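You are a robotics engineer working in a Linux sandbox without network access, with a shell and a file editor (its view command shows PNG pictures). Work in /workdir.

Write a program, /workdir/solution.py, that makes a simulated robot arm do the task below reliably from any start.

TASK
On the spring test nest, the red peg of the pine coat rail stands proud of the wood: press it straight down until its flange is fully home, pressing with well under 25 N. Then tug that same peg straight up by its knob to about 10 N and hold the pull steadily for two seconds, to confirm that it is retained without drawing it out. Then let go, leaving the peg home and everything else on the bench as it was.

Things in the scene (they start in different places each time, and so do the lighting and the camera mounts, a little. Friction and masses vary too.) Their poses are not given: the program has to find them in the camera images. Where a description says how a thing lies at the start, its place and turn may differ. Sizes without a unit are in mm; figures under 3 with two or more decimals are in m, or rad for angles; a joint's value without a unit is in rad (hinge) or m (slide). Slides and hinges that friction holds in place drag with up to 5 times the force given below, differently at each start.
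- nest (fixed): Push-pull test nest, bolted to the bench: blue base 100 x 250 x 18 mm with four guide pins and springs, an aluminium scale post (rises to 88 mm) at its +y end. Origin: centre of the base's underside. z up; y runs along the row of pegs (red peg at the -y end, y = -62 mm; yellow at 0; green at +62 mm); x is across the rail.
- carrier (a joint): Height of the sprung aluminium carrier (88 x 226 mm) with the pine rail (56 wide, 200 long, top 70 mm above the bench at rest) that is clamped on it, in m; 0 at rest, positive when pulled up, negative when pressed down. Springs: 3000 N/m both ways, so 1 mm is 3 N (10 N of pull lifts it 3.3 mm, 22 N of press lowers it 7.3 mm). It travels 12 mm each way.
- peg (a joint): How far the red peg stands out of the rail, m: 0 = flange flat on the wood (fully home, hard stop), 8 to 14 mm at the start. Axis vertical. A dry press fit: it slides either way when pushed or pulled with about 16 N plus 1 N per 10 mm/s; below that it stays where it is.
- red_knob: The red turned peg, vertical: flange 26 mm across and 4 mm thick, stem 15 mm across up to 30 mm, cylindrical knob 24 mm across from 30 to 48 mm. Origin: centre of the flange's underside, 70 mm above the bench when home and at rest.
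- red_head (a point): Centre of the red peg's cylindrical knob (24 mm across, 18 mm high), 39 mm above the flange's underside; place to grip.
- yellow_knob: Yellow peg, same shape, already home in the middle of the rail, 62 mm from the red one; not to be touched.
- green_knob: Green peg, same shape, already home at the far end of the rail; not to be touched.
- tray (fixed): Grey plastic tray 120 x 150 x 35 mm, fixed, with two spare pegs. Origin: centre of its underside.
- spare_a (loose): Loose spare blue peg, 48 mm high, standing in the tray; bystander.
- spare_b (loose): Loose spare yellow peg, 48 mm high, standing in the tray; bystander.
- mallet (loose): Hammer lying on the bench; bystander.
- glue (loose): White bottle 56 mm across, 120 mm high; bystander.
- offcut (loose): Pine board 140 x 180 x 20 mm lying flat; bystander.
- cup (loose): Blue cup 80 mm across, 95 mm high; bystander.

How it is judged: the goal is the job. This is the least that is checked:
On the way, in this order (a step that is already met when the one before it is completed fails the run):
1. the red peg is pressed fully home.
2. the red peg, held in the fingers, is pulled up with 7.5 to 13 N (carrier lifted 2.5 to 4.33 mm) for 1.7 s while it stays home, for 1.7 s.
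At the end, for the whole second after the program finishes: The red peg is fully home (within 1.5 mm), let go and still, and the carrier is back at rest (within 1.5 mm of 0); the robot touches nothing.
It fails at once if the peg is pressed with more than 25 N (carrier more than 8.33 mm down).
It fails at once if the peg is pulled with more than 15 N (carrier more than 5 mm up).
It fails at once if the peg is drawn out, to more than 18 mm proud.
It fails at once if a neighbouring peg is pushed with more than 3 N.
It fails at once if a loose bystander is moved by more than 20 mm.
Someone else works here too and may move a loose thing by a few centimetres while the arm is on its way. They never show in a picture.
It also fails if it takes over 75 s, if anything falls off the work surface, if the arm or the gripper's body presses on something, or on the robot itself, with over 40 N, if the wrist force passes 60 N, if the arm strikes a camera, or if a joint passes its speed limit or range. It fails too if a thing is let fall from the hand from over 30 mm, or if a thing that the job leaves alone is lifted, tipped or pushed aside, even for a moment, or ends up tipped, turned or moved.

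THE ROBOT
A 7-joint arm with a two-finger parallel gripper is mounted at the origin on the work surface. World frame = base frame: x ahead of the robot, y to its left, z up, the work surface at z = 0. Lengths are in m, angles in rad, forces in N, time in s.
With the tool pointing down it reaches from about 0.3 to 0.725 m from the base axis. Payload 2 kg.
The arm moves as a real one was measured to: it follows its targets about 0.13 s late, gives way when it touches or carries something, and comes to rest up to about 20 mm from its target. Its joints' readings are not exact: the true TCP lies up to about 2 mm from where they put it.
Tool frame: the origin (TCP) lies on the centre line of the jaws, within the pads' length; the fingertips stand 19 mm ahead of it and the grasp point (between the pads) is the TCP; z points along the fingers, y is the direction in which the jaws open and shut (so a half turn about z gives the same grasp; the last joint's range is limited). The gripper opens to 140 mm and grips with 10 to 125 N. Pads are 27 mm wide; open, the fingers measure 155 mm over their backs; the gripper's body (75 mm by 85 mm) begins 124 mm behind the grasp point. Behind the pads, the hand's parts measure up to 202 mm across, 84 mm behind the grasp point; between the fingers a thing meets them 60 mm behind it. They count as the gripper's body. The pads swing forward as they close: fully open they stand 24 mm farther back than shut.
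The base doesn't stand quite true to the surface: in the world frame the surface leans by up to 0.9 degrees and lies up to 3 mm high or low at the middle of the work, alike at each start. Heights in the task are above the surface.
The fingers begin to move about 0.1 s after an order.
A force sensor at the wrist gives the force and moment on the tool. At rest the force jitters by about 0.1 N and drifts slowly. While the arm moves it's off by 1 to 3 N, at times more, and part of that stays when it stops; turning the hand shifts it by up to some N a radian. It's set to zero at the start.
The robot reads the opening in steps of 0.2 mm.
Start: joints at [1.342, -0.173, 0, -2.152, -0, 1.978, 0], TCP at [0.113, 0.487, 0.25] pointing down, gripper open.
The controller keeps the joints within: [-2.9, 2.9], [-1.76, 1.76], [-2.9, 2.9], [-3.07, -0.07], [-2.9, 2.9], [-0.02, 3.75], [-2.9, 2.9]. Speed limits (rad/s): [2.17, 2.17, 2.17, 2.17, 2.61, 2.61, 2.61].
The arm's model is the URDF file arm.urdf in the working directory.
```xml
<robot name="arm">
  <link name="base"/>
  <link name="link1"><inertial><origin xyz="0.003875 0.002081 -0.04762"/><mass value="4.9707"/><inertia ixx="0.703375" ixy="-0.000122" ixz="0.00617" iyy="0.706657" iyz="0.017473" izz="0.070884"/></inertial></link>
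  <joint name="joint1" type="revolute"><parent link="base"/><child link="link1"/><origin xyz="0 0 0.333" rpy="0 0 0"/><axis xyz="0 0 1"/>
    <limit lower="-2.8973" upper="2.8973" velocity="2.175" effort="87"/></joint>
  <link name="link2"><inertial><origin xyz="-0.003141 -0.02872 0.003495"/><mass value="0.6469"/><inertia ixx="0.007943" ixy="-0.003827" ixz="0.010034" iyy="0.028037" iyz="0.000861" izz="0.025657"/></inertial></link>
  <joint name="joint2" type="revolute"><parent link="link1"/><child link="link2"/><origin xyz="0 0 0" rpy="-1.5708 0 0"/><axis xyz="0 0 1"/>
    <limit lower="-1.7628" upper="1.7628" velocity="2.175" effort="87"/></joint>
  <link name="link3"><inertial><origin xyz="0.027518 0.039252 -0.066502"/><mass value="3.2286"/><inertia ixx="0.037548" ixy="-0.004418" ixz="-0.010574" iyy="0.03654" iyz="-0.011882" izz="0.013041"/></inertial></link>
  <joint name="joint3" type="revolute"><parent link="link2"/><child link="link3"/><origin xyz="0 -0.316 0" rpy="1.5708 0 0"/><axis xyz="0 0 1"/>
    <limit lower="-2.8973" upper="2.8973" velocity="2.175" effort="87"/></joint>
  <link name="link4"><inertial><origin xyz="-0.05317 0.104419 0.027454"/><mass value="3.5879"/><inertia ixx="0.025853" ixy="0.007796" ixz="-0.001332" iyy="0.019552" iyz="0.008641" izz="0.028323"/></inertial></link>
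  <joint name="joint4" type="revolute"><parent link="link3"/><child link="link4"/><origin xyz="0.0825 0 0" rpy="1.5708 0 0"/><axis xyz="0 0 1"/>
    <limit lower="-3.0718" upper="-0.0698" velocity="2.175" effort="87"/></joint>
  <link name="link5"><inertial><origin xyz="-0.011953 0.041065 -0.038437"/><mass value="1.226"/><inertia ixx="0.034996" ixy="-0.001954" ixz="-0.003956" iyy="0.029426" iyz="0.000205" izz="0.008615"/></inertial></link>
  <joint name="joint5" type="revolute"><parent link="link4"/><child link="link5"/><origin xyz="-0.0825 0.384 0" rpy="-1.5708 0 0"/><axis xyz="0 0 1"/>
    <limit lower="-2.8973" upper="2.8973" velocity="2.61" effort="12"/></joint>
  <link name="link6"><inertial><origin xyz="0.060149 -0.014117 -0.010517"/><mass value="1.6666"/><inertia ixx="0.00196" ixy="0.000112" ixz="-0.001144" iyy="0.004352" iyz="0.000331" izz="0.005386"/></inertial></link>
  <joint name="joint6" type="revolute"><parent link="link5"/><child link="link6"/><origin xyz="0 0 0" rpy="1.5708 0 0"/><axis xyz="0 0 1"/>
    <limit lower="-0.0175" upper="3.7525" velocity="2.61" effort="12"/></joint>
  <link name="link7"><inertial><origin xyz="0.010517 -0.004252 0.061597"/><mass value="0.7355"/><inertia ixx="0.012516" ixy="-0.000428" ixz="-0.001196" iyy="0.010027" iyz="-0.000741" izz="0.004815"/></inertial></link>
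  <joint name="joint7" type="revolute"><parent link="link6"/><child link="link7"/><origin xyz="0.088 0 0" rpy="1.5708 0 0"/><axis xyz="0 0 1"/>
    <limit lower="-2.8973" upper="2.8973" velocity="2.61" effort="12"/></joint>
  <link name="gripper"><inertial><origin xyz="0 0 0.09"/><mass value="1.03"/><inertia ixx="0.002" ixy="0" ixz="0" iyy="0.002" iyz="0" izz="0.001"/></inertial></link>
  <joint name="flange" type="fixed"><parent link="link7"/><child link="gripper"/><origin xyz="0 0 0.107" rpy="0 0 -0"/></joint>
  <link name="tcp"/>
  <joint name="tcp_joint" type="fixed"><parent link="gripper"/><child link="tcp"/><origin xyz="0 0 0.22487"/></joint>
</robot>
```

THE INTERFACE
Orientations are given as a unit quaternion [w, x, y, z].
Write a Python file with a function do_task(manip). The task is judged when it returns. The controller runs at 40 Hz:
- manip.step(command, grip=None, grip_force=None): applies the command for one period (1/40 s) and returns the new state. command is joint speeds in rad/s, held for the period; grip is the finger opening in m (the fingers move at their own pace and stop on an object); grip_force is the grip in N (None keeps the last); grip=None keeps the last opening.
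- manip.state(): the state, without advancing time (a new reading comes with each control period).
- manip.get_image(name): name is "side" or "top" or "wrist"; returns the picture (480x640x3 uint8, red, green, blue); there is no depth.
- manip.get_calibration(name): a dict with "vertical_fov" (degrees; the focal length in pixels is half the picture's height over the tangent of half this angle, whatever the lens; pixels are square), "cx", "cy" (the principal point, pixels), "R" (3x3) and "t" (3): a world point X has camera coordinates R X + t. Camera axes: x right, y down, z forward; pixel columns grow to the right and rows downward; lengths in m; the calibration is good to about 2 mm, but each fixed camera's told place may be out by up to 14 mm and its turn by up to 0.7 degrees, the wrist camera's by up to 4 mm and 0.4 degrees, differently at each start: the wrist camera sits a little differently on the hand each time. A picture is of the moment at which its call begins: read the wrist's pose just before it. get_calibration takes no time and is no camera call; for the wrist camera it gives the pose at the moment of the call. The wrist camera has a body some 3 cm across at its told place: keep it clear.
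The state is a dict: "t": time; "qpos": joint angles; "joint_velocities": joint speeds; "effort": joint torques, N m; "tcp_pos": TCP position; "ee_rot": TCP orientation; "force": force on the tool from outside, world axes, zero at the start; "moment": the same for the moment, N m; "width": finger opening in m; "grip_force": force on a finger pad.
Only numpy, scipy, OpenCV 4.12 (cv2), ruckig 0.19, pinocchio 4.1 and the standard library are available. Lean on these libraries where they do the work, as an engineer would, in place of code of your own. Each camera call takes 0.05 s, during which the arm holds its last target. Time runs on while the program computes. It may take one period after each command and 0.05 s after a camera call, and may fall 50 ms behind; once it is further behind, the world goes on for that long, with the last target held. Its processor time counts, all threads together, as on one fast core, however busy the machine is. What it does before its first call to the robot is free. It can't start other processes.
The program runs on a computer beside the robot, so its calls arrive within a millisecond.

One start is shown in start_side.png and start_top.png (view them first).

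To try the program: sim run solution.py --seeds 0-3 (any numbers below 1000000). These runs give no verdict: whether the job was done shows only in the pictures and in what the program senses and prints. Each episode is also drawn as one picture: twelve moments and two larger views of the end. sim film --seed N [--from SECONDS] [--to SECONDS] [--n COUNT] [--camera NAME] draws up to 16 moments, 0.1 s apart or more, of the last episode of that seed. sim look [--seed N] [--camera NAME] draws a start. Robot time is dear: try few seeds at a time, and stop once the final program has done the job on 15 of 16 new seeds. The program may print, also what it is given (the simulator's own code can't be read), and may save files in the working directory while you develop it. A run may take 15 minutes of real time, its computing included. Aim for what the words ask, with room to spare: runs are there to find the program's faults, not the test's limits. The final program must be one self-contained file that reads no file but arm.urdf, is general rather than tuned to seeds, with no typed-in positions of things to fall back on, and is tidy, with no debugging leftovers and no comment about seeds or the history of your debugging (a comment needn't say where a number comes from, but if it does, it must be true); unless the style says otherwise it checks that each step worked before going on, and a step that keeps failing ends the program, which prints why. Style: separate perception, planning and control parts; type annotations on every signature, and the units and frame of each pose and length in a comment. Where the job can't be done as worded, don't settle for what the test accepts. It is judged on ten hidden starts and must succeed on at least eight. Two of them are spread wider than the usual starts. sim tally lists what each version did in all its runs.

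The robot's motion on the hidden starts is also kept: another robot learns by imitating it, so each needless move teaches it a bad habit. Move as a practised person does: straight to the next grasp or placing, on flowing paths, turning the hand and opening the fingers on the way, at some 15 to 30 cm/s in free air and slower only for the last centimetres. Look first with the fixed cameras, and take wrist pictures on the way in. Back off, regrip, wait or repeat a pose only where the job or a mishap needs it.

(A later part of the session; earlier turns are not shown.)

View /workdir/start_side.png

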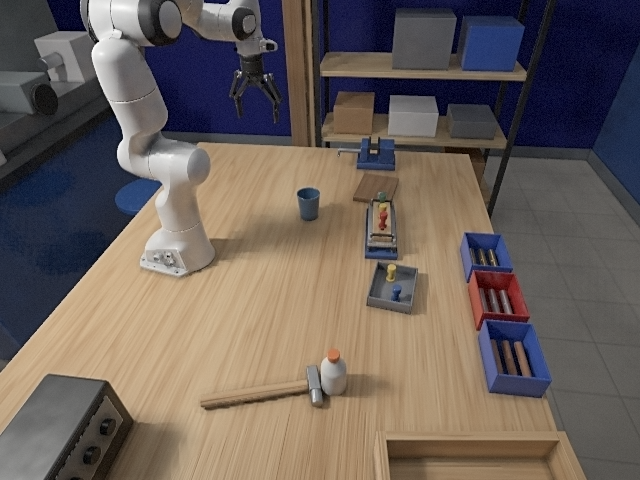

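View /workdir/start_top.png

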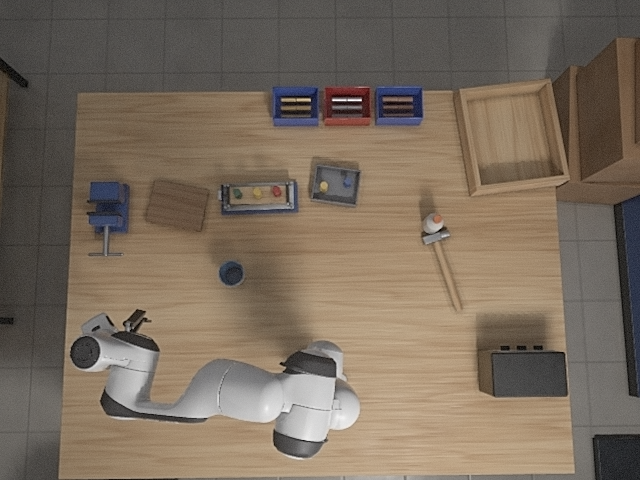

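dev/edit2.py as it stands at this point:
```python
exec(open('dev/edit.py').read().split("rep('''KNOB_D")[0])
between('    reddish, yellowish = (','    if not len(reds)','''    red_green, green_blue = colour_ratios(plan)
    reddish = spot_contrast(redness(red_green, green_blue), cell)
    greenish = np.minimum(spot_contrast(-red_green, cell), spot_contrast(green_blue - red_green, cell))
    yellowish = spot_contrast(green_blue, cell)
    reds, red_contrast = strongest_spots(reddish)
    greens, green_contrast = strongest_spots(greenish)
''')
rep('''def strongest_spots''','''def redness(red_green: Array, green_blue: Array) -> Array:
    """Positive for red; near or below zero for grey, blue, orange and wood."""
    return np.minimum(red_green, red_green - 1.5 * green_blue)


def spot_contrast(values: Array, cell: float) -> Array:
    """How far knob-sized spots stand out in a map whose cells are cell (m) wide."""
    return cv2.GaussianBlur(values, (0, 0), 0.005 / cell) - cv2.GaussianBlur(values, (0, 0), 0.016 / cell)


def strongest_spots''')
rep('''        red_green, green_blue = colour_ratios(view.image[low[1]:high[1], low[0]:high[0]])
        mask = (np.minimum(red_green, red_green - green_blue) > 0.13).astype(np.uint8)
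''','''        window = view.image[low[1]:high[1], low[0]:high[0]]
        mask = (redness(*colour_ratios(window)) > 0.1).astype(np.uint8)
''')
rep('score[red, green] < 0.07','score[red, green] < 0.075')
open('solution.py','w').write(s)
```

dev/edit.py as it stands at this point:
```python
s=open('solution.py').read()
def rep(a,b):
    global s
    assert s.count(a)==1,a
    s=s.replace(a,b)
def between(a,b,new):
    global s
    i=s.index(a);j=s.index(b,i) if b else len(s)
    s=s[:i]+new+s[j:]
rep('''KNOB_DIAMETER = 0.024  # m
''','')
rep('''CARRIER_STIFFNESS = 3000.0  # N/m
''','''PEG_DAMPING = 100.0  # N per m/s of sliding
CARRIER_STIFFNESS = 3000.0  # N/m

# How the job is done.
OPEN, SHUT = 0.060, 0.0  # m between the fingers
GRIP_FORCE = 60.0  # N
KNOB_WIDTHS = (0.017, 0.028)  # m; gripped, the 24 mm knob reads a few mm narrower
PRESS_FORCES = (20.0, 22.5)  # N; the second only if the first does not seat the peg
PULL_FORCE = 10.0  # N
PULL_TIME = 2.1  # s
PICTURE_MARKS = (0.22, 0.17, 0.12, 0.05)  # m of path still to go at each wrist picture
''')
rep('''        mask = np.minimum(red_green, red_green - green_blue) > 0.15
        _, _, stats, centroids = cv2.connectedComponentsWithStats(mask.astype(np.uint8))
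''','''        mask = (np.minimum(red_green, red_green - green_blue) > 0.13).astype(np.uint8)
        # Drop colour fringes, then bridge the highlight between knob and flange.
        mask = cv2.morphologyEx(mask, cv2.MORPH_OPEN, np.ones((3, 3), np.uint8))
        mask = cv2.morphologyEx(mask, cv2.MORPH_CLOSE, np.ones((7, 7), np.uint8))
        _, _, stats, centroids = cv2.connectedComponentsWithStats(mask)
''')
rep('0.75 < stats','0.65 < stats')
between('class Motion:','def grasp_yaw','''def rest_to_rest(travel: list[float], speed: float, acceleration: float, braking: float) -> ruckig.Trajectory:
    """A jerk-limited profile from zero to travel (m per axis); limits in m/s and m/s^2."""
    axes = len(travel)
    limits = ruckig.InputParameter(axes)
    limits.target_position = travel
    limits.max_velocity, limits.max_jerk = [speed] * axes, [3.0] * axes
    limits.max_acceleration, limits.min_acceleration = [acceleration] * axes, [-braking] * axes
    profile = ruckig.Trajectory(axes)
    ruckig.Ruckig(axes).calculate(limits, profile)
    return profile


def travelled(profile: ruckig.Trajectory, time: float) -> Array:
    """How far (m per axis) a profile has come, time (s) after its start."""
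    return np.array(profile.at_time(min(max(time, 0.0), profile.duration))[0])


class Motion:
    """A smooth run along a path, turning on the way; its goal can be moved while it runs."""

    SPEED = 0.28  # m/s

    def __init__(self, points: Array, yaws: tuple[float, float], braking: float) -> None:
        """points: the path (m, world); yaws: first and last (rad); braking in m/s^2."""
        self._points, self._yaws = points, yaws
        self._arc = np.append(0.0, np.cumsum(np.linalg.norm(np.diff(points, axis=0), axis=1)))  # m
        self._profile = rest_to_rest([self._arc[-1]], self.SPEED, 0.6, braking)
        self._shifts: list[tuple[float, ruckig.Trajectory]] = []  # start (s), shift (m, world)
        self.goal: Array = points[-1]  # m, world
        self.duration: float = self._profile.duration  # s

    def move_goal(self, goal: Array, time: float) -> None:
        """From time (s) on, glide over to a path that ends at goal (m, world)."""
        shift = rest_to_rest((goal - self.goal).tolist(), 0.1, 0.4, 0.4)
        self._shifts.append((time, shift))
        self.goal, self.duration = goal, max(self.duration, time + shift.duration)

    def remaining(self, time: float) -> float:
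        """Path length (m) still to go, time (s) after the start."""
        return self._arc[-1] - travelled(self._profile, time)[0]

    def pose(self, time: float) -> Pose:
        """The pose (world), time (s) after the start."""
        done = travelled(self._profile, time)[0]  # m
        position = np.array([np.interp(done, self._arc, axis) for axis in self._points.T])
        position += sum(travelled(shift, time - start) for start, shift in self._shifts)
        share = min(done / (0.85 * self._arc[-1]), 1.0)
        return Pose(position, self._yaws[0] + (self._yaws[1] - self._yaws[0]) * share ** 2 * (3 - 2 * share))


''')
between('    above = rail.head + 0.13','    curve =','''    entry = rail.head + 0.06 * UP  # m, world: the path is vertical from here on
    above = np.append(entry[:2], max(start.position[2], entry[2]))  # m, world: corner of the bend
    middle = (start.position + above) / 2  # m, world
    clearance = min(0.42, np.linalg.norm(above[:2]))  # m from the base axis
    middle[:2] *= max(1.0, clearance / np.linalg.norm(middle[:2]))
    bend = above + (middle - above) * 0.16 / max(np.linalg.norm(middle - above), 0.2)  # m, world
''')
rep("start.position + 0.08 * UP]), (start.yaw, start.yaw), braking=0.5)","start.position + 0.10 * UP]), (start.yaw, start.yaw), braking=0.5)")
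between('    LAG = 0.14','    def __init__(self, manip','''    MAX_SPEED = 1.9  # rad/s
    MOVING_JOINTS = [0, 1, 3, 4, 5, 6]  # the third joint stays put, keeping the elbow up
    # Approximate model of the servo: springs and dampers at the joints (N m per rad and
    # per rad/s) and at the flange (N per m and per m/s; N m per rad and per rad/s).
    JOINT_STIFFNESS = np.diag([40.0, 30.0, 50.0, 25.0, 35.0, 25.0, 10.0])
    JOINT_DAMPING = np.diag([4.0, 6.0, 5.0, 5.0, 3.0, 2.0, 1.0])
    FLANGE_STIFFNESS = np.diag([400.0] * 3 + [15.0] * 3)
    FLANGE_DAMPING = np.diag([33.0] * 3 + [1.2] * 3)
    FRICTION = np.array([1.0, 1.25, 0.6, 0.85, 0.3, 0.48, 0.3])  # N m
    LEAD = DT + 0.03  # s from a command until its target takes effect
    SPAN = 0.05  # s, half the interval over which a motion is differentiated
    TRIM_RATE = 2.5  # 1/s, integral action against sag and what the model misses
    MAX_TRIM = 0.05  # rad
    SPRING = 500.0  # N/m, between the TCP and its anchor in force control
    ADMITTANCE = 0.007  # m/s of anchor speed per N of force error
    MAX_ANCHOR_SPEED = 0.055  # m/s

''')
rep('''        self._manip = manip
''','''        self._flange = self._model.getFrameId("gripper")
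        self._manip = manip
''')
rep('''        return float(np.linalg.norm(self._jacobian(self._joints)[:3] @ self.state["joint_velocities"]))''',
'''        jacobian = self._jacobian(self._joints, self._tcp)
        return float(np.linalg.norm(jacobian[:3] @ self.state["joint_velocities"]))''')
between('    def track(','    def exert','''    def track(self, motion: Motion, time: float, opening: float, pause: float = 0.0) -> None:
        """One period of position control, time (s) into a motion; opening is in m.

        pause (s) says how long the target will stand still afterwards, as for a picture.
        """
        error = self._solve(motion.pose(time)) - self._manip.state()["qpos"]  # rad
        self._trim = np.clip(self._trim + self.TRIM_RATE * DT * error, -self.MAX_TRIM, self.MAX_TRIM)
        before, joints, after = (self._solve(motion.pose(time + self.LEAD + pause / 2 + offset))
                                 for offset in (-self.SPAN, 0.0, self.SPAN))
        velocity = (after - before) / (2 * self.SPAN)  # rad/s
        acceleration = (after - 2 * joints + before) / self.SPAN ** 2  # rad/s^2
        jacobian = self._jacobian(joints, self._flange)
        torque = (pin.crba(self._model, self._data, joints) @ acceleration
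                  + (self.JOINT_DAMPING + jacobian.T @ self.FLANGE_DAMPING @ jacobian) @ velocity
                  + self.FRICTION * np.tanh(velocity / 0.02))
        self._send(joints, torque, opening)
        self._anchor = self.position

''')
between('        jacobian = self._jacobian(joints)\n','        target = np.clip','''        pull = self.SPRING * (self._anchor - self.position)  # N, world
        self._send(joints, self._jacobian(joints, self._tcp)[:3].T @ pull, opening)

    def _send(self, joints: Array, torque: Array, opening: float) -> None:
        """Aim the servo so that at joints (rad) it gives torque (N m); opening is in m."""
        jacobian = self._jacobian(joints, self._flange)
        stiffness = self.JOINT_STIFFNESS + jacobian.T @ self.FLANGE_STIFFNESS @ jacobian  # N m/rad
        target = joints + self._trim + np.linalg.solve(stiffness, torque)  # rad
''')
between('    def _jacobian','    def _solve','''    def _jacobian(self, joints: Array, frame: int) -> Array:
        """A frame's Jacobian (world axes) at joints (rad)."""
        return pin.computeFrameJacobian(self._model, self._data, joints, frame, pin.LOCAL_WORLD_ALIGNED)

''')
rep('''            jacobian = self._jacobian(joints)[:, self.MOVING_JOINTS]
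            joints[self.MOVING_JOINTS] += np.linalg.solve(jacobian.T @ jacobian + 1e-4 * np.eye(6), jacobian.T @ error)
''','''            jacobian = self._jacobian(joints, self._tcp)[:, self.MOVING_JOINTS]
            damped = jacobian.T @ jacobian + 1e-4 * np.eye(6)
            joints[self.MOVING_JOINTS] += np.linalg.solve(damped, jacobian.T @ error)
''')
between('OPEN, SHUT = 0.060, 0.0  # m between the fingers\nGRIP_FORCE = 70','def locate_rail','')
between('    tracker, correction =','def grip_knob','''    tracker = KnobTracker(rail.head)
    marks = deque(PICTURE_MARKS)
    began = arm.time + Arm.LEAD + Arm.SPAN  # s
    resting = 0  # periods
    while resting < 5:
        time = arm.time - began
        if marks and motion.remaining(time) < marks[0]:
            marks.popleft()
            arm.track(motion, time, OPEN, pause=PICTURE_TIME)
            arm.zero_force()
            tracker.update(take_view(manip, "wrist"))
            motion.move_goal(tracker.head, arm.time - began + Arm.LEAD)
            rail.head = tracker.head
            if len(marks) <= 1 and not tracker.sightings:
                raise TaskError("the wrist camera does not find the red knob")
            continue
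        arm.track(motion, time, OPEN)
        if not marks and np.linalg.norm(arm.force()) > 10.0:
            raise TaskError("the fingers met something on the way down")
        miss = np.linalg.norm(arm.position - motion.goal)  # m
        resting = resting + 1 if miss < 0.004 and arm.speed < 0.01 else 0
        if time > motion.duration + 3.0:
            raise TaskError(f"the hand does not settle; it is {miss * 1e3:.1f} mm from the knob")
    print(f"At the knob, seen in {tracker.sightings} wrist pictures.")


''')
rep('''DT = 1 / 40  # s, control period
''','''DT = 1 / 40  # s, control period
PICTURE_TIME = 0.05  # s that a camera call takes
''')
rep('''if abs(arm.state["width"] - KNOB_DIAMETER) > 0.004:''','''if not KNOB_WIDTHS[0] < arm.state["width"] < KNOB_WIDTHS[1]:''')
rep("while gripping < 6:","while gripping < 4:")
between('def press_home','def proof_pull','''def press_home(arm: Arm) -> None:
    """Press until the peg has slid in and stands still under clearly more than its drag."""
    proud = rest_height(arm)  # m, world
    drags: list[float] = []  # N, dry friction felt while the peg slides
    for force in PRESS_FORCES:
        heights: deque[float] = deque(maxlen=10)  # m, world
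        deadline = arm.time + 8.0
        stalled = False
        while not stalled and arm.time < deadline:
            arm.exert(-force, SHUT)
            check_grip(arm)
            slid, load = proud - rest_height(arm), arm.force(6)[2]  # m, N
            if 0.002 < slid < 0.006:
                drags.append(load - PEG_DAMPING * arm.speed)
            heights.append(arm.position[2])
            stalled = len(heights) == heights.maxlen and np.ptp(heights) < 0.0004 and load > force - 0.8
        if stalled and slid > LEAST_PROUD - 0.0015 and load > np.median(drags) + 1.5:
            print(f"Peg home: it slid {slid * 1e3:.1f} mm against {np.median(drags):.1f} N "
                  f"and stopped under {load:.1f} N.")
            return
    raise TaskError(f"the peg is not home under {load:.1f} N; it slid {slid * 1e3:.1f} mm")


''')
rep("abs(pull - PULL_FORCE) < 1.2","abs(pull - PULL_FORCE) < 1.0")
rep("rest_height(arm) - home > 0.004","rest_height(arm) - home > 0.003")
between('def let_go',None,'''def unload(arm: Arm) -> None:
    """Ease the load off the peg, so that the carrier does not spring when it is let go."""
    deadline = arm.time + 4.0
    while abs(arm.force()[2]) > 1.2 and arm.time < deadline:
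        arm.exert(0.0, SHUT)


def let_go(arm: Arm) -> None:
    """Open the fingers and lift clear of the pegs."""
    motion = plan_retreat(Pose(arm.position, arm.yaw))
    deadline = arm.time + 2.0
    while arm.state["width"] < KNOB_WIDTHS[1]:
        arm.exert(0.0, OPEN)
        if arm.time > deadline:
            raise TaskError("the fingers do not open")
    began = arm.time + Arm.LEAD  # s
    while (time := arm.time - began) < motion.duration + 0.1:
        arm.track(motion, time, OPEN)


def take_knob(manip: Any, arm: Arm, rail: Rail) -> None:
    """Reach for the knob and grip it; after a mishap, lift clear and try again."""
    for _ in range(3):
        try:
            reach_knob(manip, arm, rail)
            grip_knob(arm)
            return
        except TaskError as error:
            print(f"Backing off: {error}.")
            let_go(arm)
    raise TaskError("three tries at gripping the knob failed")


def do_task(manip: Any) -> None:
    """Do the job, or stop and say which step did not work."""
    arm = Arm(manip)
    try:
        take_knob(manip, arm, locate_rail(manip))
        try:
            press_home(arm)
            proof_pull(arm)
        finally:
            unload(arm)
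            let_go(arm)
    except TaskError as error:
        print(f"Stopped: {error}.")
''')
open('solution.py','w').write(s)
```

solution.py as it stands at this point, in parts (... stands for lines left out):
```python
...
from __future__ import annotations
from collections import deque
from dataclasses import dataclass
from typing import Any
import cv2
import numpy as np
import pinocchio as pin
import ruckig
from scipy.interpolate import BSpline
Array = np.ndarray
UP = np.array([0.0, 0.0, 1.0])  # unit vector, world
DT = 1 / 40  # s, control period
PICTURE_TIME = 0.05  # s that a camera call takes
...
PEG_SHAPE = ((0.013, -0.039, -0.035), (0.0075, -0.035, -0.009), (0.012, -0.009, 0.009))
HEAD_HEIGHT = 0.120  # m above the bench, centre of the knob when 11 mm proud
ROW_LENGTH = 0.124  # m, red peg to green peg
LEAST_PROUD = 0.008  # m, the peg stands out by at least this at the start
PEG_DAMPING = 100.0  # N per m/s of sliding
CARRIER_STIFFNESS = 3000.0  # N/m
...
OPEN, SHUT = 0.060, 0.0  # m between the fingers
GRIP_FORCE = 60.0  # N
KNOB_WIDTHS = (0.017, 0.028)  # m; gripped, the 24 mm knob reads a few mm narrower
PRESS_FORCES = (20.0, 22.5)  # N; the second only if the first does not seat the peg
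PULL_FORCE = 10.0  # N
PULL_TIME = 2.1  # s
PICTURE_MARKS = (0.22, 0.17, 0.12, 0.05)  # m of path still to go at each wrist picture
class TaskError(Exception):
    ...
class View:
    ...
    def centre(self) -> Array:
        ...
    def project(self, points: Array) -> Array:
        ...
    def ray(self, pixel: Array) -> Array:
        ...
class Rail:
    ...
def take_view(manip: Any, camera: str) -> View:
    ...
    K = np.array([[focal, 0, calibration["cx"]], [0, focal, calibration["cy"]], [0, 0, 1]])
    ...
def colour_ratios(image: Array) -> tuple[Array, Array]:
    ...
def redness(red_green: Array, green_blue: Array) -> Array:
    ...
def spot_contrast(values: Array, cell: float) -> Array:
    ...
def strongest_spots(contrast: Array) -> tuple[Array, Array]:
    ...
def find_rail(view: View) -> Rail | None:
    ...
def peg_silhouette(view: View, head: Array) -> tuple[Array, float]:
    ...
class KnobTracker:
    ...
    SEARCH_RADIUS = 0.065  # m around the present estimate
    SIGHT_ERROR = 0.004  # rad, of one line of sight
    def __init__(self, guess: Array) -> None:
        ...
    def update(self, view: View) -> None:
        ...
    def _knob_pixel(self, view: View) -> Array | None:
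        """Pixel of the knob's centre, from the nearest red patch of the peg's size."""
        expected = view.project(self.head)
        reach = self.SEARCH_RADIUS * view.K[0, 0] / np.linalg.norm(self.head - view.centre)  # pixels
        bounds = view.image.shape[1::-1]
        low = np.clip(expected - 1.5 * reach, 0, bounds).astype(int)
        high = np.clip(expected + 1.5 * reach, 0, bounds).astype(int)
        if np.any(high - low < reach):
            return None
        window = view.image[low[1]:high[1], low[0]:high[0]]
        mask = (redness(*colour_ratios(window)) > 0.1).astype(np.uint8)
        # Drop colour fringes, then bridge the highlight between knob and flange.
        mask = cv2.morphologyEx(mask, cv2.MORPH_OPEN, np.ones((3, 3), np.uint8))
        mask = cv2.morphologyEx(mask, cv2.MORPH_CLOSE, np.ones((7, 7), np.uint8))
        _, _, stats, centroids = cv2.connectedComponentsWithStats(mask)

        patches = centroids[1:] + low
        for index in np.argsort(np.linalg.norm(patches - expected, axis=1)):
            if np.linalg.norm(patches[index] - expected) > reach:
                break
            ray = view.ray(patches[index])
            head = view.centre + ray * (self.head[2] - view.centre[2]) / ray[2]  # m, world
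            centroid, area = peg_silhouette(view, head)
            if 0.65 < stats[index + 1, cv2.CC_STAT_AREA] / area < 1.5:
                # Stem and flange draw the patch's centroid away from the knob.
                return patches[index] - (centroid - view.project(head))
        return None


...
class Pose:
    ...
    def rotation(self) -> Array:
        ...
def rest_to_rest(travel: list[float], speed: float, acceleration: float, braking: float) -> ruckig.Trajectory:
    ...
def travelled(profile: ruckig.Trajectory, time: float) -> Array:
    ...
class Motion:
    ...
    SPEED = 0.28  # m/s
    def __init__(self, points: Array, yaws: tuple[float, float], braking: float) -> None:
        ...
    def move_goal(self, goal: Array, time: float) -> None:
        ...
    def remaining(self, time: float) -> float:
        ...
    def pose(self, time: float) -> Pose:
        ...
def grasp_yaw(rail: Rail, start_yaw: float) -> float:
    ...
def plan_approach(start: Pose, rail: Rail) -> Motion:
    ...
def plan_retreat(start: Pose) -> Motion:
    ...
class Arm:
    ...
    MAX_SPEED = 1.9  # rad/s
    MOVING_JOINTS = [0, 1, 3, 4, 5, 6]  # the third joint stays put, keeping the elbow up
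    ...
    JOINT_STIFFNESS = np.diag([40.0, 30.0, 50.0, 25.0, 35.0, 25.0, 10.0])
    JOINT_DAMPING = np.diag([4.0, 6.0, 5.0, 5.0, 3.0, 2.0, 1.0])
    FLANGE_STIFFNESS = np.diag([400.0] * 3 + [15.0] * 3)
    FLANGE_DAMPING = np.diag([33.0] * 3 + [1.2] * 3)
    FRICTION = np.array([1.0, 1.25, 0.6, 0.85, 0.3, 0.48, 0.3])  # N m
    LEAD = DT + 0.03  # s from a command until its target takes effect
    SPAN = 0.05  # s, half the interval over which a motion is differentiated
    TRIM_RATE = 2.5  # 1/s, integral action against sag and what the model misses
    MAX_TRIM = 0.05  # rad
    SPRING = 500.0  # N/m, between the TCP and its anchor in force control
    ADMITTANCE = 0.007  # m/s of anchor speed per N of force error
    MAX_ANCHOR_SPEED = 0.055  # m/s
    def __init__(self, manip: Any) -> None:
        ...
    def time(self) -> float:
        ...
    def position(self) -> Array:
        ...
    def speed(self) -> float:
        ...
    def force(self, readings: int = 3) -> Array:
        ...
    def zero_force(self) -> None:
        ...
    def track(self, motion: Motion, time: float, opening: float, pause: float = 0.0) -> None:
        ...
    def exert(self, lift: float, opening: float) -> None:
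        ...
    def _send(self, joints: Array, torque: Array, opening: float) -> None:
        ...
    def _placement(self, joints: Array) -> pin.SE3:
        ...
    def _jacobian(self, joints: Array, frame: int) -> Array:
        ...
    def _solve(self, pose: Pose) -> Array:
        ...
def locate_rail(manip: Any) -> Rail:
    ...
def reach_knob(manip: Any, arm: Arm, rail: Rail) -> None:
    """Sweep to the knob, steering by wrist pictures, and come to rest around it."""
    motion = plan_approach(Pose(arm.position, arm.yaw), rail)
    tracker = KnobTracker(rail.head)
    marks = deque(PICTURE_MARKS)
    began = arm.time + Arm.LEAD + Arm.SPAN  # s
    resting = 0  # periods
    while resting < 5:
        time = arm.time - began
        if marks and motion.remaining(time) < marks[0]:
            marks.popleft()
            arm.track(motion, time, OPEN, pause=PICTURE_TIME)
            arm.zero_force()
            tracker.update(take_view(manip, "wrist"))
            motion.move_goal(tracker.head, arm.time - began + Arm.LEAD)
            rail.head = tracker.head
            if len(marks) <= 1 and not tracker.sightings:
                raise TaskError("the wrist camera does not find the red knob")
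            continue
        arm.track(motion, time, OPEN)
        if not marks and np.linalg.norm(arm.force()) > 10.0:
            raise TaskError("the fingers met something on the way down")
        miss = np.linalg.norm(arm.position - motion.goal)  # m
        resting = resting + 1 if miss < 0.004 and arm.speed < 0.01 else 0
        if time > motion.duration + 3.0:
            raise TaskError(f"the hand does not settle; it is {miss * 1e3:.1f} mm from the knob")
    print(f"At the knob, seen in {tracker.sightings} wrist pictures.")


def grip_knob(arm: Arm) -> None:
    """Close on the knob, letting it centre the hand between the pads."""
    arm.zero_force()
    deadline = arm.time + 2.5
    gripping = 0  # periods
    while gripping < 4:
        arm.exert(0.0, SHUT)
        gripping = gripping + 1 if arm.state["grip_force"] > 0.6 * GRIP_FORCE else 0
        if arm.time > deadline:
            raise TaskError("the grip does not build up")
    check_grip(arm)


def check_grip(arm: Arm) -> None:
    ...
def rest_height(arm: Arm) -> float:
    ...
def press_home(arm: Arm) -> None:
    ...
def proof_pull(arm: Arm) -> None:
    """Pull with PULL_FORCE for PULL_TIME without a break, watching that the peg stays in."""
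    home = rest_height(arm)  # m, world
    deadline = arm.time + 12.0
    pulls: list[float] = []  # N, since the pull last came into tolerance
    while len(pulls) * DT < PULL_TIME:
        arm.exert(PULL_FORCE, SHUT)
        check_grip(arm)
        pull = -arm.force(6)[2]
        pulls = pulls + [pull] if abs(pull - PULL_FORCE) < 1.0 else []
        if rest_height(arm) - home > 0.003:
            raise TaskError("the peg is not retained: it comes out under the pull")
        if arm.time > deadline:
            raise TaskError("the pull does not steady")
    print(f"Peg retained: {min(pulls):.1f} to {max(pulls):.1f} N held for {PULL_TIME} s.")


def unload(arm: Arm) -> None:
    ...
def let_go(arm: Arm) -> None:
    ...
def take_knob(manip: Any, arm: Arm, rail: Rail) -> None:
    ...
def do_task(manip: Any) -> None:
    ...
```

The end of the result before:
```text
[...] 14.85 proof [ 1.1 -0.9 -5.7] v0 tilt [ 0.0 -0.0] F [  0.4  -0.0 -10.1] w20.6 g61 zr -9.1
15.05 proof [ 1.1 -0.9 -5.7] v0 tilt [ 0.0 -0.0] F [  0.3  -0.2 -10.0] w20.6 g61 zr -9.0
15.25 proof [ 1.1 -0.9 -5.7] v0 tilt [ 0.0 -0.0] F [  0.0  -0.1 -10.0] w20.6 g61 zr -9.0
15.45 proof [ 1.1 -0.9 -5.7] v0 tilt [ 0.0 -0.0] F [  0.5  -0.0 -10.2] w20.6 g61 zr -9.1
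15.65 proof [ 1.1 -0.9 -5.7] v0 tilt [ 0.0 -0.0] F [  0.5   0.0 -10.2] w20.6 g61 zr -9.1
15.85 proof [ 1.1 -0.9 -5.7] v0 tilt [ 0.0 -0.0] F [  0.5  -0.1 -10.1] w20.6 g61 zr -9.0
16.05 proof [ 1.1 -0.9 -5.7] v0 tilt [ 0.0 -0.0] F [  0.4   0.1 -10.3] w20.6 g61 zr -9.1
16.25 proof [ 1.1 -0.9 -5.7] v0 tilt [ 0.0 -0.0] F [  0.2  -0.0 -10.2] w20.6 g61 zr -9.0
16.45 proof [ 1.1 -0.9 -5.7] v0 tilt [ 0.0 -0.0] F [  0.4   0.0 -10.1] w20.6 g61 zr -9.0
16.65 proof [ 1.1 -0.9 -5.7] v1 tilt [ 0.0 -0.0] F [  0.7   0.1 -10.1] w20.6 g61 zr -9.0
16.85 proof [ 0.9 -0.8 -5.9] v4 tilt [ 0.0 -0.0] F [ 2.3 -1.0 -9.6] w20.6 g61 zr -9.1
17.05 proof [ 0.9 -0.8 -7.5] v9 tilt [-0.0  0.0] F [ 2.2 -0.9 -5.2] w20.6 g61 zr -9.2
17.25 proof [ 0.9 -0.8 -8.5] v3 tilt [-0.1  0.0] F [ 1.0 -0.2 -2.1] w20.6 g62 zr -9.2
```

```bash
cd /workdir; sed -i 's/0.65 < stats/0.6 < stats/' solution.py
python - <<'E'
exec(open('dev/edit.py').read().split("rep('''KNOB_D")[0])
rep('''    """Sweep to the knob, steering by wrist pictures, and come to rest around it."""''','''    """Sweep to the knob and come to rest around it; wrist pictures refine rail.head."""''')
rep('''            arm.zero_force()
            tracker''','''            arm.zero_force()  # still in free air; turning the hand shifts the reading
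            tracker''')
rep('''    pulls: list[float] = []  # N, since the pull last came into tolerance
''','''    pulls: list[float] = []  # N, one per period since the pull last came into tolerance
''')
open('solution.py','w').write(s)
E
sed -n '/^# -* control/,$p' solution.py; awk 'length>115' solution.py; sim run solution.py --seeds 200-203
```

```text
# --------------------------------------------------------------------- control

class Arm:
    """Position and force control on top of the arm's own soft, lagging servo."""

    MAX_SPEED = 1.9  # rad/s
    MOVING_JOINTS = [0, 1, 3, 4, 5, 6]  # the third joint stays put, keeping the elbow up
    # Approximate model of the servo: springs and dampers at the joints (N m per rad and
    # per rad/s) and at the flange (N per m and per m/s; N m per rad and per rad/s).
    JOINT_STIFFNESS = np.diag([40.0, 30.0, 50.0, 25.0, 35.0, 25.0, 10.0])
    JOINT_DAMPING = np.diag([4.0, 6.0, 5.0, 5.0, 3.0, 2.0, 1.0])
    FLANGE_STIFFNESS = np.diag([400.0] * 3 + [15.0] * 3)
    FLANGE_DAMPING = np.diag([33.0] * 3 + [1.2] * 3)
    FRICTION = np.array([1.0, 1.25, 0.6, 0.85, 0.3, 0.48, 0.3])  # N m
    LEAD = DT + 0.03  # s from a command until its target takes effect
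    SPAN = 0.05  # s, half the interval over which a motion is differentiated
    TRIM_RATE = 2.5  # 1/s, integral action against sag and what the model misses
    MAX_TRIM = 0.05  # rad
    SPRING = 500.0  # N/m, between the TCP and its anchor in force control
    ADMITTANCE = 0.007  # m/s of anchor speed per N of force error
    MAX_ANCHOR_SPEED = 0.055  # m/s

    def __init__(self, manip: Any) -> None:
        self._model = pin.buildModelFromUrdf("arm.urdf")
        self._data = self._model.createData()
        self._tcp = self._model.getFrameId("tcp")
        self._flange = self._model.getFrameId("gripper")
        self._manip = manip
        self.state: dict[str, Any] = manip.state()
        self._target = np.array(self.state["qpos"])  # rad, the servo's joint target
        self._joints = self._target.copy()  # rad, the latest inverse kinematics solution
        self._trim = np.zeros(7)  # rad
        self._forces: deque[Array] = deque([np.array(self.state["force"])], maxlen=8)  # N, raw
        self._zero = np.zeros(3)  # N, what the sensor reads with no load
        self._anchor = self.position  # m, world
        rotation = self._placement(self._target).rotation
        self.yaw = float(np.arctan2(rotation[1, 0], rotation[0, 0]))  # rad, world, as commanded

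    @property
    def time(self) -> float:
        """The robot's clock (s)."""
        return self._manip.state()["t"]

    @property
    def position(self) -> Array:
        """The measured TCP position (m, world)."""
        return np.array(self.state["tcp_pos"])

    @property
    def speed(self) -> float:
        """The measured TCP speed (m/s)."""
        jacobian = self._jacobian(self._joints, self._tcp)
        return float(np.linalg.norm(jacobian[:3] @ self.state["joint_velocities"]))

    def force(self, readings: int = 3) -> Array:
        """Force on the tool (N, world), averaged over the latest readings."""
        return np.mean(list(self._forces)[-readings:], axis=0) - self._zero

    def zero_force(self) -> None:
        """Take the latest readings as no load."""
        self._zero = np.mean(self._forces, axis=0)

    def track(self, motion: Motion, time: float, opening: float, pause: float = 0.0) -> None:
        """One period of position control, time (s) into a motion; opening is in m.

        pause (s) says how long the target will stand still afterwards, as for a picture.
        """
        error = self._solve(motion.pose(time)) - self._manip.state()["qpos"]  # rad
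        self._trim = np.clip(self._trim + self.TRIM_RATE * DT * error, -self.MAX_TRIM, self.MAX_TRIM)
        before, joints, after = (self._solve(motion.pose(time + self.LEAD + pause / 2 + offset))
                                 for offset in (-self.SPAN, 0.0, self.SPAN))
        velocity = (after - before) / (2 * self.SPAN)  # rad/s
        acceleration = (after - 2 * joints + before) / self.SPAN ** 2  # rad/s^2
        jacobian = self._jacobian(joints, self._flange)
        torque = (pin.crba(self._model, self._data, joints) @ acceleration
                  + (self.JOINT_DAMPING + jacobian.T @ self.FLANGE_DAMPING @ jacobian) @ velocity
                  + self.FRICTION * np.tanh(velocity / 0.02))
        self._send(joints, torque, opening)
        self._anchor = self.position

    def exert(self, lift: float, opening: float) -> None:
        """One period of force control: lift (N, along world +z) and no sideways force.

        The TCP is drawn by a soft spring whose anchor moves with the force error, so
        the force builds gently whether the peg gives way or not. opening is in m.
        """
        velocity = self.ADMITTANCE * (lift * UP + self.force())  # m/s, world
        self._anchor = self._anchor + DT * np.clip(velocity, -self.MAX_ANCHOR_SPEED, self.MAX_ANCHOR_SPEED)
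        joints = self._solve(Pose(self.position, self.yaw))
        pull = self.SPRING * (self._anchor - self.position)  # N, world
        self._send(joints, self._jacobian(joints, self._tcp)[:3].T @ pull, opening)

    def _send(self, joints: Array, torque: Array, opening: float) -> None:
        """Aim the servo so that at joints (rad) it gives torque (N m); opening is in m."""
        jacobian = self._jacobian(joints, self._flange)
        stiffness = self.JOINT_STIFFNESS + jacobian.T @ self.FLANGE_STIFFNESS @ jacobian  # N m/rad
        target = joints + self._trim + np.linalg.solve(stiffness, torque)  # rad
        target = np.clip(target, self._model.lowerPositionLimit + 0.05, self._model.upperPositionLimit - 0.05)
        speeds = (target - self._target) / DT  # rad/s
        speeds /= max(1.0, np.abs(speeds).max() / self.MAX_SPEED)
        self._target = self._target + speeds * DT
        self.state = self._manip.step(speeds, grip=opening, grip_force=GRIP_FORCE)
        self._forces.append(np.array(self.state["force"]))

    def _placement(self, joints: Array) -> pin.SE3:
        """The TCP's pose (m, world) at joints (rad)."""
        pin.framesForwardKinematics(self._model, self._data, joints)
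        return self._data.oMf[self._tcp].copy()

    def _jacobian(self, joints: Array, frame: int) -> Array:
        """A frame's Jacobian (world axes) at joints (rad)."""
        return pin.computeFrameJacobian(self._model, self._data, joints, frame, pin.LOCAL_WORLD_ALIGNED)

    def _solve(self, pose: Pose) -> Array:
        """Joints (rad) for a pose (world) near the one last solved for."""
        joints = self._joints.copy()
        for _ in range(3):
            reached = self._placement(joints)
            error = np.append(pose.position - reached.translation, pin.log3(pose.rotation @ reached.rotation.T))
            jacobian = self._jacobian(joints, self._tcp)[:, self.MOVING_JOINTS]
            damped = jacobian.T @ jacobian + 1e-4 * np.eye(6)
            joints[self.MOVING_JOINTS] += np.linalg.solve(damped, jacobian.T @ error)
        self._joints, self.yaw = joints, pose.yaw
        return joints


# --------------------------------------------------------------------- the job

def locate_rail(manip: Any) -> Rail:
    """Find the rail from above, or failing that from the side."""
    for camera in ("top", "top", "side"):
        rail = find_rail(take_view(manip, camera))
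        if rail is not None:
            return rail
    raise TaskError("the fixed cameras show no row of red, yellow and green pegs")


def reach_knob(manip: Any, arm: Arm, rail: Rail) -> None:
    """Sweep to the knob and come to rest around it; wrist pictures refine rail.head."""
    motion = plan_approach(Pose(arm.position, arm.yaw), rail)
    tracker = KnobTracker(rail.head)
    marks = deque(PICTURE_MARKS)
    began = arm.time + Arm.LEAD + Arm.SPAN  # s
    resting = 0  # periods
    while resting < 5:
        time = arm.time - began
        if marks and motion.remaining(time) < marks[0]:
            marks.popleft()
            arm.track(motion, time, OPEN, pause=PICTURE_TIME)
            arm.zero_force()  # still in free air; turning the hand shifts the reading
            tracker.update(take_view(manip, "wrist"))
            motion.move_goal(tracker.head, arm.time - began + Arm.LEAD)
            rail.head = tracker.head
            if len(marks) <= 1 and not tracker.sightings:
                raise TaskError("the wrist camera does not find the red knob")
            continue
        arm.track(motion, time, OPEN)
        if not marks and np.linalg.norm(arm.force()) > 10.0:
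            raise TaskError("the fingers met something on the way down")
        miss = np.linalg.norm(arm.position - motion.goal)  # m
        resting = resting + 1 if miss < 0.004 and arm.speed < 0.01 else 0
        if time > motion.duration + 3.0:
            raise TaskError(f"the hand does not settle; it is {miss * 1e3:.1f} mm from the knob")
    print(f"At the knob, seen in {tracker.sightings} wrist pictures.")


def grip_knob(arm: Arm) -> None:
    """Close on the knob, letting it centre the hand between the pads."""
    arm.zero_force()
    deadline = arm.time + 2.5
    gripping = 0  # periods
    while gripping < 4:
        arm.exert(0.0, SHUT)
        gripping = gripping + 1 if arm.state["grip_force"] > 0.6 * GRIP_FORCE else 0
        if arm.time > deadline:
            raise TaskError("the grip does not build up")
    check_grip(arm)


def check_grip(arm: Arm) -> None:
    """Raise unless the fingers are as far apart as the knob is wide."""
    if not KNOB_WIDTHS[0] < arm.state["width"] < KNOB_WIDTHS[1]:
        raise TaskError(f"the knob is not in the fingers (opening {arm.state['width'] * 1e3:.1f} mm)")


def rest_height(arm: Arm) -> float:
    """Height (m, world) at which the TCP, holding the peg, would leave the carrier unloaded."""
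    return arm.position[2] + arm.force()[2] / CARRIER_STIFFNESS


def press_home(arm: Arm) -> None:
    """Press until the peg has slid in and stands still under clearly more than its drag."""
    proud = rest_height(arm)  # m, world
    drags: list[float] = []  # N, dry friction felt while the peg slides
    for force in PRESS_FORCES:
        heights: deque[float] = deque(maxlen=10)  # m, world
        deadline = arm.time + 8.0
        stalled = False
        while not stalled and arm.time < deadline:
            arm.exert(-force, SHUT)
            check_grip(arm)
            slid, load = proud - rest_height(arm), arm.force(6)[2]  # m, N
            if 0.002 < slid < 0.006:
                drags.append(load - PEG_DAMPING * arm.speed)
            heights.append(arm.position[2])
            stalled = len(heights) == heights.maxlen and np.ptp(heights) < 0.0004 and load > force - 0.8
        if stalled and slid > LEAST_PROUD - 0.0015 and load > np.median(drags) + 1.5:
            print(f"Peg home: it slid {slid * 1e3:.1f} mm against {np.median(drags):.1f} N "
                  f"and stopped under {load:.1f} N.")
            return
    raise TaskError(f"the peg is not home under {load:.1f} N; it slid {slid * 1e3:.1f} mm")


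def proof_pull(arm: Arm) -> None:
    """Pull with PULL_FORCE for PULL_TIME without a break, watching that the peg stays in."""
    home = rest_height(arm)  # m, world
    deadline = arm.time + 12.0
    pulls: list[float] = []  # N, one per period since the pull last came into tolerance
    while len(pulls) * DT < PULL_TIME:
        arm.exert(PULL_FORCE, SHUT)
        check_grip(arm)
        pull = -arm.force(6)[2]
        pulls = pulls + [pull] if abs(pull - PULL_FORCE) < 1.0 else []
        if rest_height(arm) - home > 0.003:
            raise TaskError("the peg is not retained: it comes out under the pull")
        if arm.time > deadline:
            raise TaskError("the pull does not steady")
    print(f"Peg retained: {min(pulls):.1f} to {max(pulls):.1f} N held for {PULL_TIME} s.")


def unload(arm: Arm) -> None:
    """Ease the load off the peg, so that the carrier does not spring when it is let go."""
    deadline = arm.time + 4.0
    while abs(arm.force()[2]) > 1.2 and arm.time < deadline:
        arm.exert(0.0, SHUT)


def let_go(arm: Arm) -> None:
    """Open the fingers and lift clear of the pegs."""
    motion = plan_retreat(Pose(arm.position, arm.yaw))
    deadline = arm.time + 2.0
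    while arm.state["width"] < KNOB_WIDTHS[1]:
        arm.exert(0.0, OPEN)
        if arm.time > deadline:
            raise TaskError("the fingers do not open")
    began = arm.time + Arm.LEAD  # s
    while (time := arm.time - began) < motion.duration + 0.1:
        arm.track(motion, time, OPEN)


def take_knob(manip: Any, arm: Arm, rail: Rail) -> None:
    """Reach for the knob and grip it; after a mishap, lift clear and try again."""
    for _ in range(3):
        try:
            reach_knob(manip, arm, rail)
            grip_knob(arm)
            return
        except TaskError as error:
            print(f"Backing off: {error}.")
            let_go(arm)
    raise TaskError("three tries at gripping the knob failed")


def do_task(manip: Any) -> None:
    """Do the job, or stop and say which step did not work."""
    arm = Arm(manip)
    try:
        take_knob(manip, arm, locate_rail(manip))
        try:
            press_home(arm)
            proof_pull(arm)
        finally:
            unload(arm)
            let_go(arm)
    except TaskError as error:
        print(f"Stopped: {error}.")
seed 200: ran (13.75 s)
  peaks (forces smoothed over 0.04 s; joint_speed as a share of its limit): {'wrist_N': 19.59, 'joint_speed': 0.28}
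  printed:
    At the knob, seen in 4 wrist pictures.
    Peg home: it slid 11.5 mm against 15.8 N and stopped under 19.9 N.
    Peg retained: 9.0 to 10.1 N held for 2.1 s.
seed 201: ran (13.35 s)
  peaks (forces smoothed over 0.04 s; joint_speed as a share of its limit): {'wrist_N': 20.27, 'joint_speed': 0.3}
  printed:
    At the knob, seen in 4 wrist pictures.
    Peg home: it slid 10.7 mm against 15.4 N and stopped under 20.4 N.
    Peg retained: 9.1 to 10.2 N held for 2.1 s.
seed 202: ran (14.05 s)
  peaks (forces smoothed over 0.04 s; joint_speed as a share of its limit): {'wrist_N': 20.31, 'joint_speed': 0.31}
  printed:
    At the knob, seen in 4 wrist pictures.
    Peg home: it slid 11.6 mm against 15.6 N and stopped under 20.3 N.
    Peg retained: 9.0 to 10.1 N held for 2.1 s.
seed 203: ran (13.6 s)
  peaks (forces smoothed over 0.04 s; joint_speed as a share of its limit): {'wrist_N': 19.94, 'joint_speed': 0.45}
  printed:
    At the knob, seen in 4 wrist pictures.
    Peg home: it slid 10.0 mm against 16.0 N and stopped under 20.3 N.
    Peg retained: 9.0 to 10.1 N held for 2.1 s.
seed 200 drawn, picture: /workdir/pics/film_19_200.png
seed 201 drawn, picture: /workdir/pics/film_19_201.png
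seed 202 drawn, picture: /workdir/pics/film_19_202.png
seed 203 drawn, picture: /workdir/pics/film_19_203.png
4 run
```

```bash
cd /workdir; sim run solution.py --seeds 204-209 | grep -v drawn; sim run solution.py --seeds 210-215; sim tally
```

```text
seed 204: ran (13.42 s)
  peaks (forces smoothed over 0.04 s; joint_speed as a share of its limit): {'wrist_N': 20.38, 'joint_speed': 0.34}
  printed:
    At the knob, seen in 4 wrist pictures.
    Peg home: it slid 9.7 mm against 15.6 N and stopped under 20.4 N.
    Peg retained: 9.0 to 10.2 N held for 2.1 s.
seed 205: ran (13.42 s)
  peaks (forces smoothed over 0.04 s; joint_speed as a share of its limit): {'wrist_N': 20.04, 'joint_speed': 0.28}
  printed:
    At the knob, seen in 4 wrist pictures.
    Peg home: it slid 10.3 mm against 15.4 N and stopped under 20.0 N.
    Peg retained: 9.1 to 10.1 N held for 2.1 s.
seed 206: ran (13.97 s)
  peaks (forces smoothed over 0.04 s; joint_speed as a share of its limit): {'wrist_N': 19.83, 'joint_speed': 0.3}
  printed:
    At the knob, seen in 4 wrist pictures.
    Peg home: it slid 11.9 mm against 15.7 N and stopped under 20.3 N.
    Peg retained: 9.1 to 10.1 N held for 2.1 s.
seed 207: ran (14.07 s)
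  peaks (forces smoothed over 0.04 s; joint_speed as a share of its limit): {'wrist_N': 20.21, 'joint_speed': 0.31}
  printed:
    At the knob, seen in 4 wrist pictures.
    Peg home: it slid 13.2 mm against 15.5 N and stopped under 20.2 N.
    Peg retained: 9.1 to 10.1 N held for 2.1 s.
seed 208: ran (13.6 s)
  peaks (forces smoothed over 0.04 s; joint_speed as a share of its limit): {'wrist_N': 20.15, 'joint_speed': 0.37}
  printed:
    At the knob, seen in 4 wrist pictures.
    Peg home: it slid 10.0 mm against 15.3 N and stopped under 20.0 N.
    Peg retained: 9.0 to 10.1 N held for 2.1 s.
seed 209: ran (14.27 s)
  peaks (forces smoothed over 0.04 s; joint_speed as a share of its limit): {'wrist_N': 19.91, 'joint_speed': 0.32}
  printed:
    At the knob, seen in 4 wrist pictures.
    Peg home: it slid 9.3 mm against 15.8 N and stopped under 20.2 N.
    Peg retained: 9.1 to 10.1 N held for 2.1 s.
6 run
seed 210: ran (14.92 s)
  peaks (forces smoothed over 0.04 s; joint_speed as a share of its limit): {'wrist_N': 20.17, 'joint_speed': 0.4}
  printed:
    At the knob, seen in 4 wrist pictures.
    Peg home: it slid 13.5 mm against 15.3 N and stopped under 20.1 N.
    Peg retained: 9.1 to 10.2 N held for 2.1 s.
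seed 211: ran (14.15 s)
  peaks (forces smoothed over 0.04 s; joint_speed as a share of its limit): {'wrist_N': 19.95, 'joint_speed': 0.3}
  printed:
    At the knob, seen in 4 wrist pictures.
    Peg home: it slid 14.4 mm against 15.4 N and stopped under 19.9 N.
    Peg retained: 9.1 to 10.1 N held for 2.1 s.
seed 212: ran (14.67 s)
  peaks (forces smoothed over 0.04 s; joint_speed as a share of its limit): {'wrist_N': 19.81, 'joint_speed': 0.43}
  printed:
    At the knob, seen in 4 wrist pictures.
    Peg home: it slid 13.4 mm against 15.6 N and stopped under 20.1 N.
    Peg retained: 9.1 to 10.1 N held for 2.1 s.
seed 213: ran (14.47 s)
  peaks (forces smoothed over 0.04 s; joint_speed as a share of its limit): {'wrist_N': 20.05, 'joint_speed': 0.34}
  printed:
    At the knob, seen in 4 wrist pictures.
    Peg home: it slid 10.2 mm against 15.7 N and stopped under 20.3 N.
    Peg retained: 9.1 to 10.1 N held for 2.1 s.
seed 214: ran (13.72 s)
  peaks (forces smoothed over 0.04 s; joint_speed as a share of its limit): {'wrist_N': 20.33, 'joint_speed': 0.43}
  printed:
    At the knob, seen in 4 wrist pictures.
    Peg home: it slid 10.3 mm against 15.8 N and stopped under 20.5 N.
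    Peg retained: 9.1 to 10.1 N held for 2.1 s.
seed 215: ran (13.6 s)
  peaks (forces smoothed over 0.04 s; joint_speed as a share of its limit): {'wrist_N': 20.39, 'joint_speed': 0.42}
  printed:
    At the knob, seen in 4 wrist pictures.
    Peg home: it slid 14.3 mm against 15.6 N and stopped under 20.2 N.
    Peg retained: 9.1 to 10.1 N held for 2.1 s.
seed 210 drawn, picture: /workdir/pics/film_31_210.png
seed 211 drawn, picture: /workdir/pics/film_31_211.png
seed 212 drawn, picture: /workdir/pics/film_31_212.png
seed 213 drawn, picture: /workdir/pics/film_31_213.png
seed 214 drawn, picture: /workdir/pics/film_31_214.png
seed 215 drawn, picture: /workdir/pics/film_31_215.png
6 run
version 1, dev/grab.py: 8 runs, on seeds 0-7; peak wrist force 0 N, highest fall 0 mm, largest shift of a thing to be left alone 0 mm
version 2, dev/probe.py: 2 runs, on seeds 1-2; peak wrist force 1 N, highest fall 0 mm, largest shift of a thing to be left alone 0 mm
version 3, dev/logged.py: 2 runs, on seeds 1-2; peak wrist force 20 N, highest fall 0 mm, largest shift of a thing to be left alone 0 mm
version 4, dev/logged.py: 2 runs, on seeds 3-4; peak wrist force 20 N, highest fall 0 mm, largest shift of a thing to be left alone 0 mm
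version 5, dev/fault.py: 1 runs, on seeds 5; peak wrist force 20 N, highest fall 0 mm, largest shift of a thing to be left alone 0 mm
version 6, solution.py as it stands: 16 runs, on seeds 200-215; peak wrist force 20 N, highest fall 0 mm, largest shift of a thing to be left alone 0 mm
```

View /workdir/pics/film_31_210.png

```bash
cd /workdir; f=$(sim film --seed 211 --from 3.5 --to 13.5 --n 9 --camera wrist | grep -o '/workdir[^ ]*png'); cp $f pics/t.png
```

View /workdir/pics/t.png

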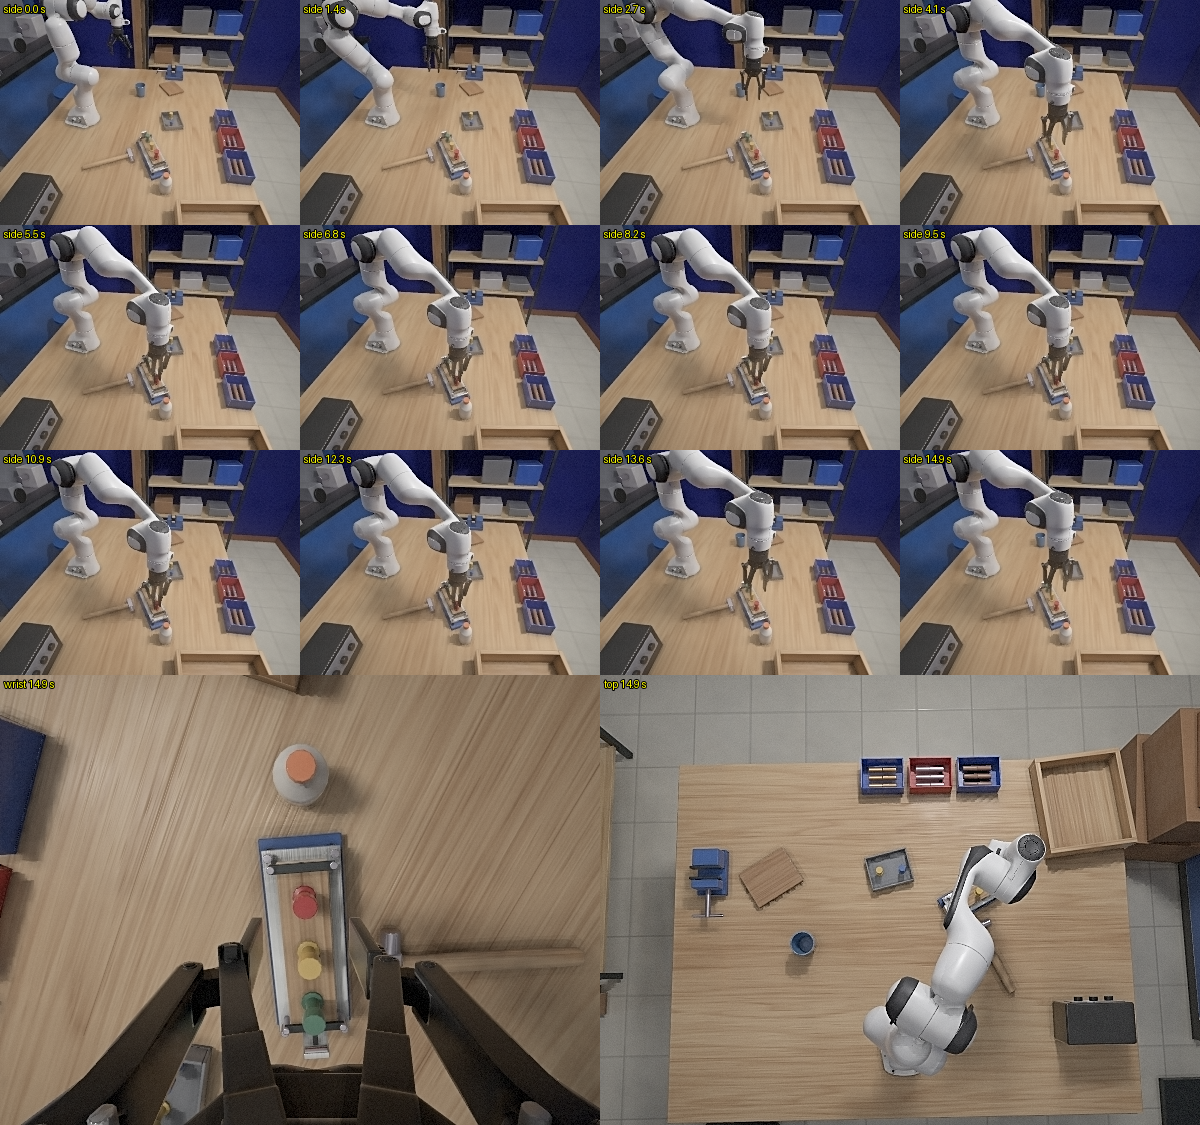

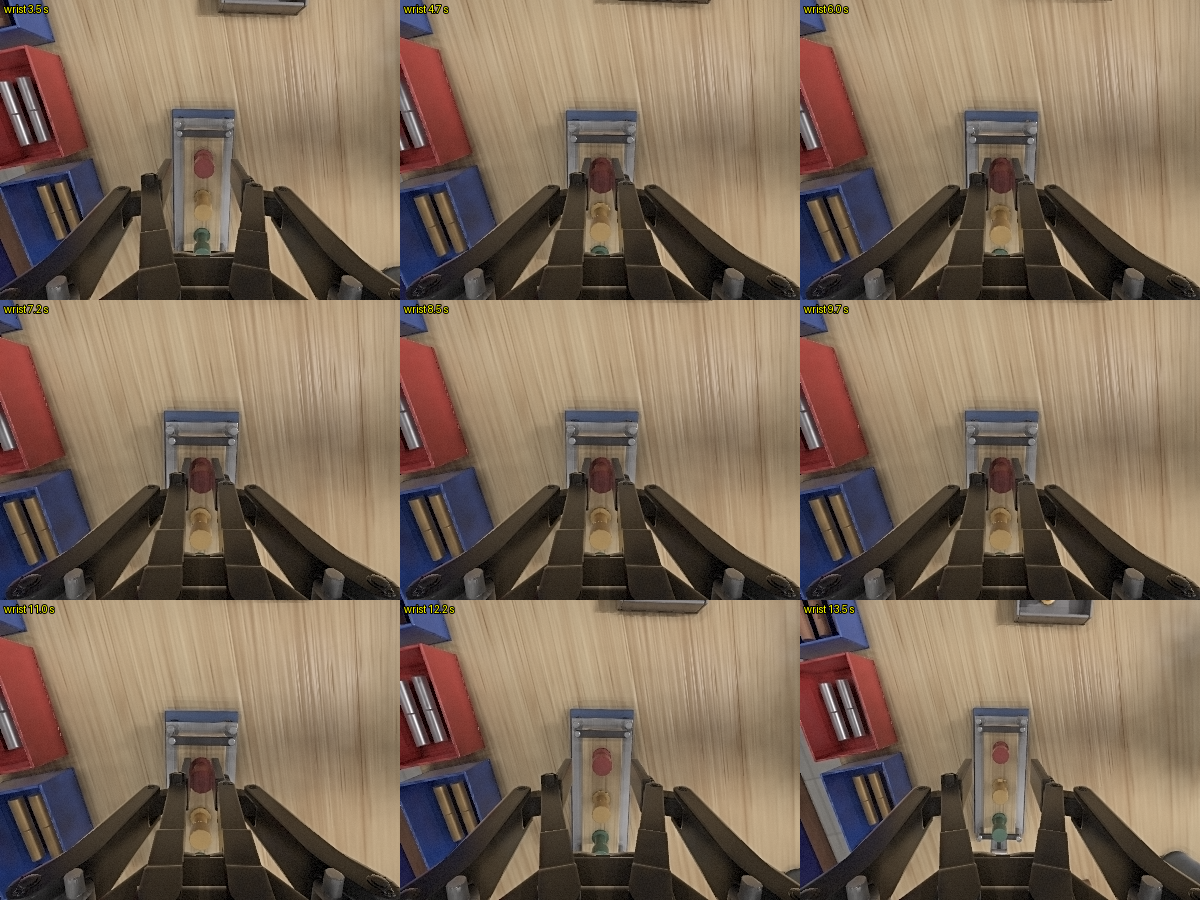

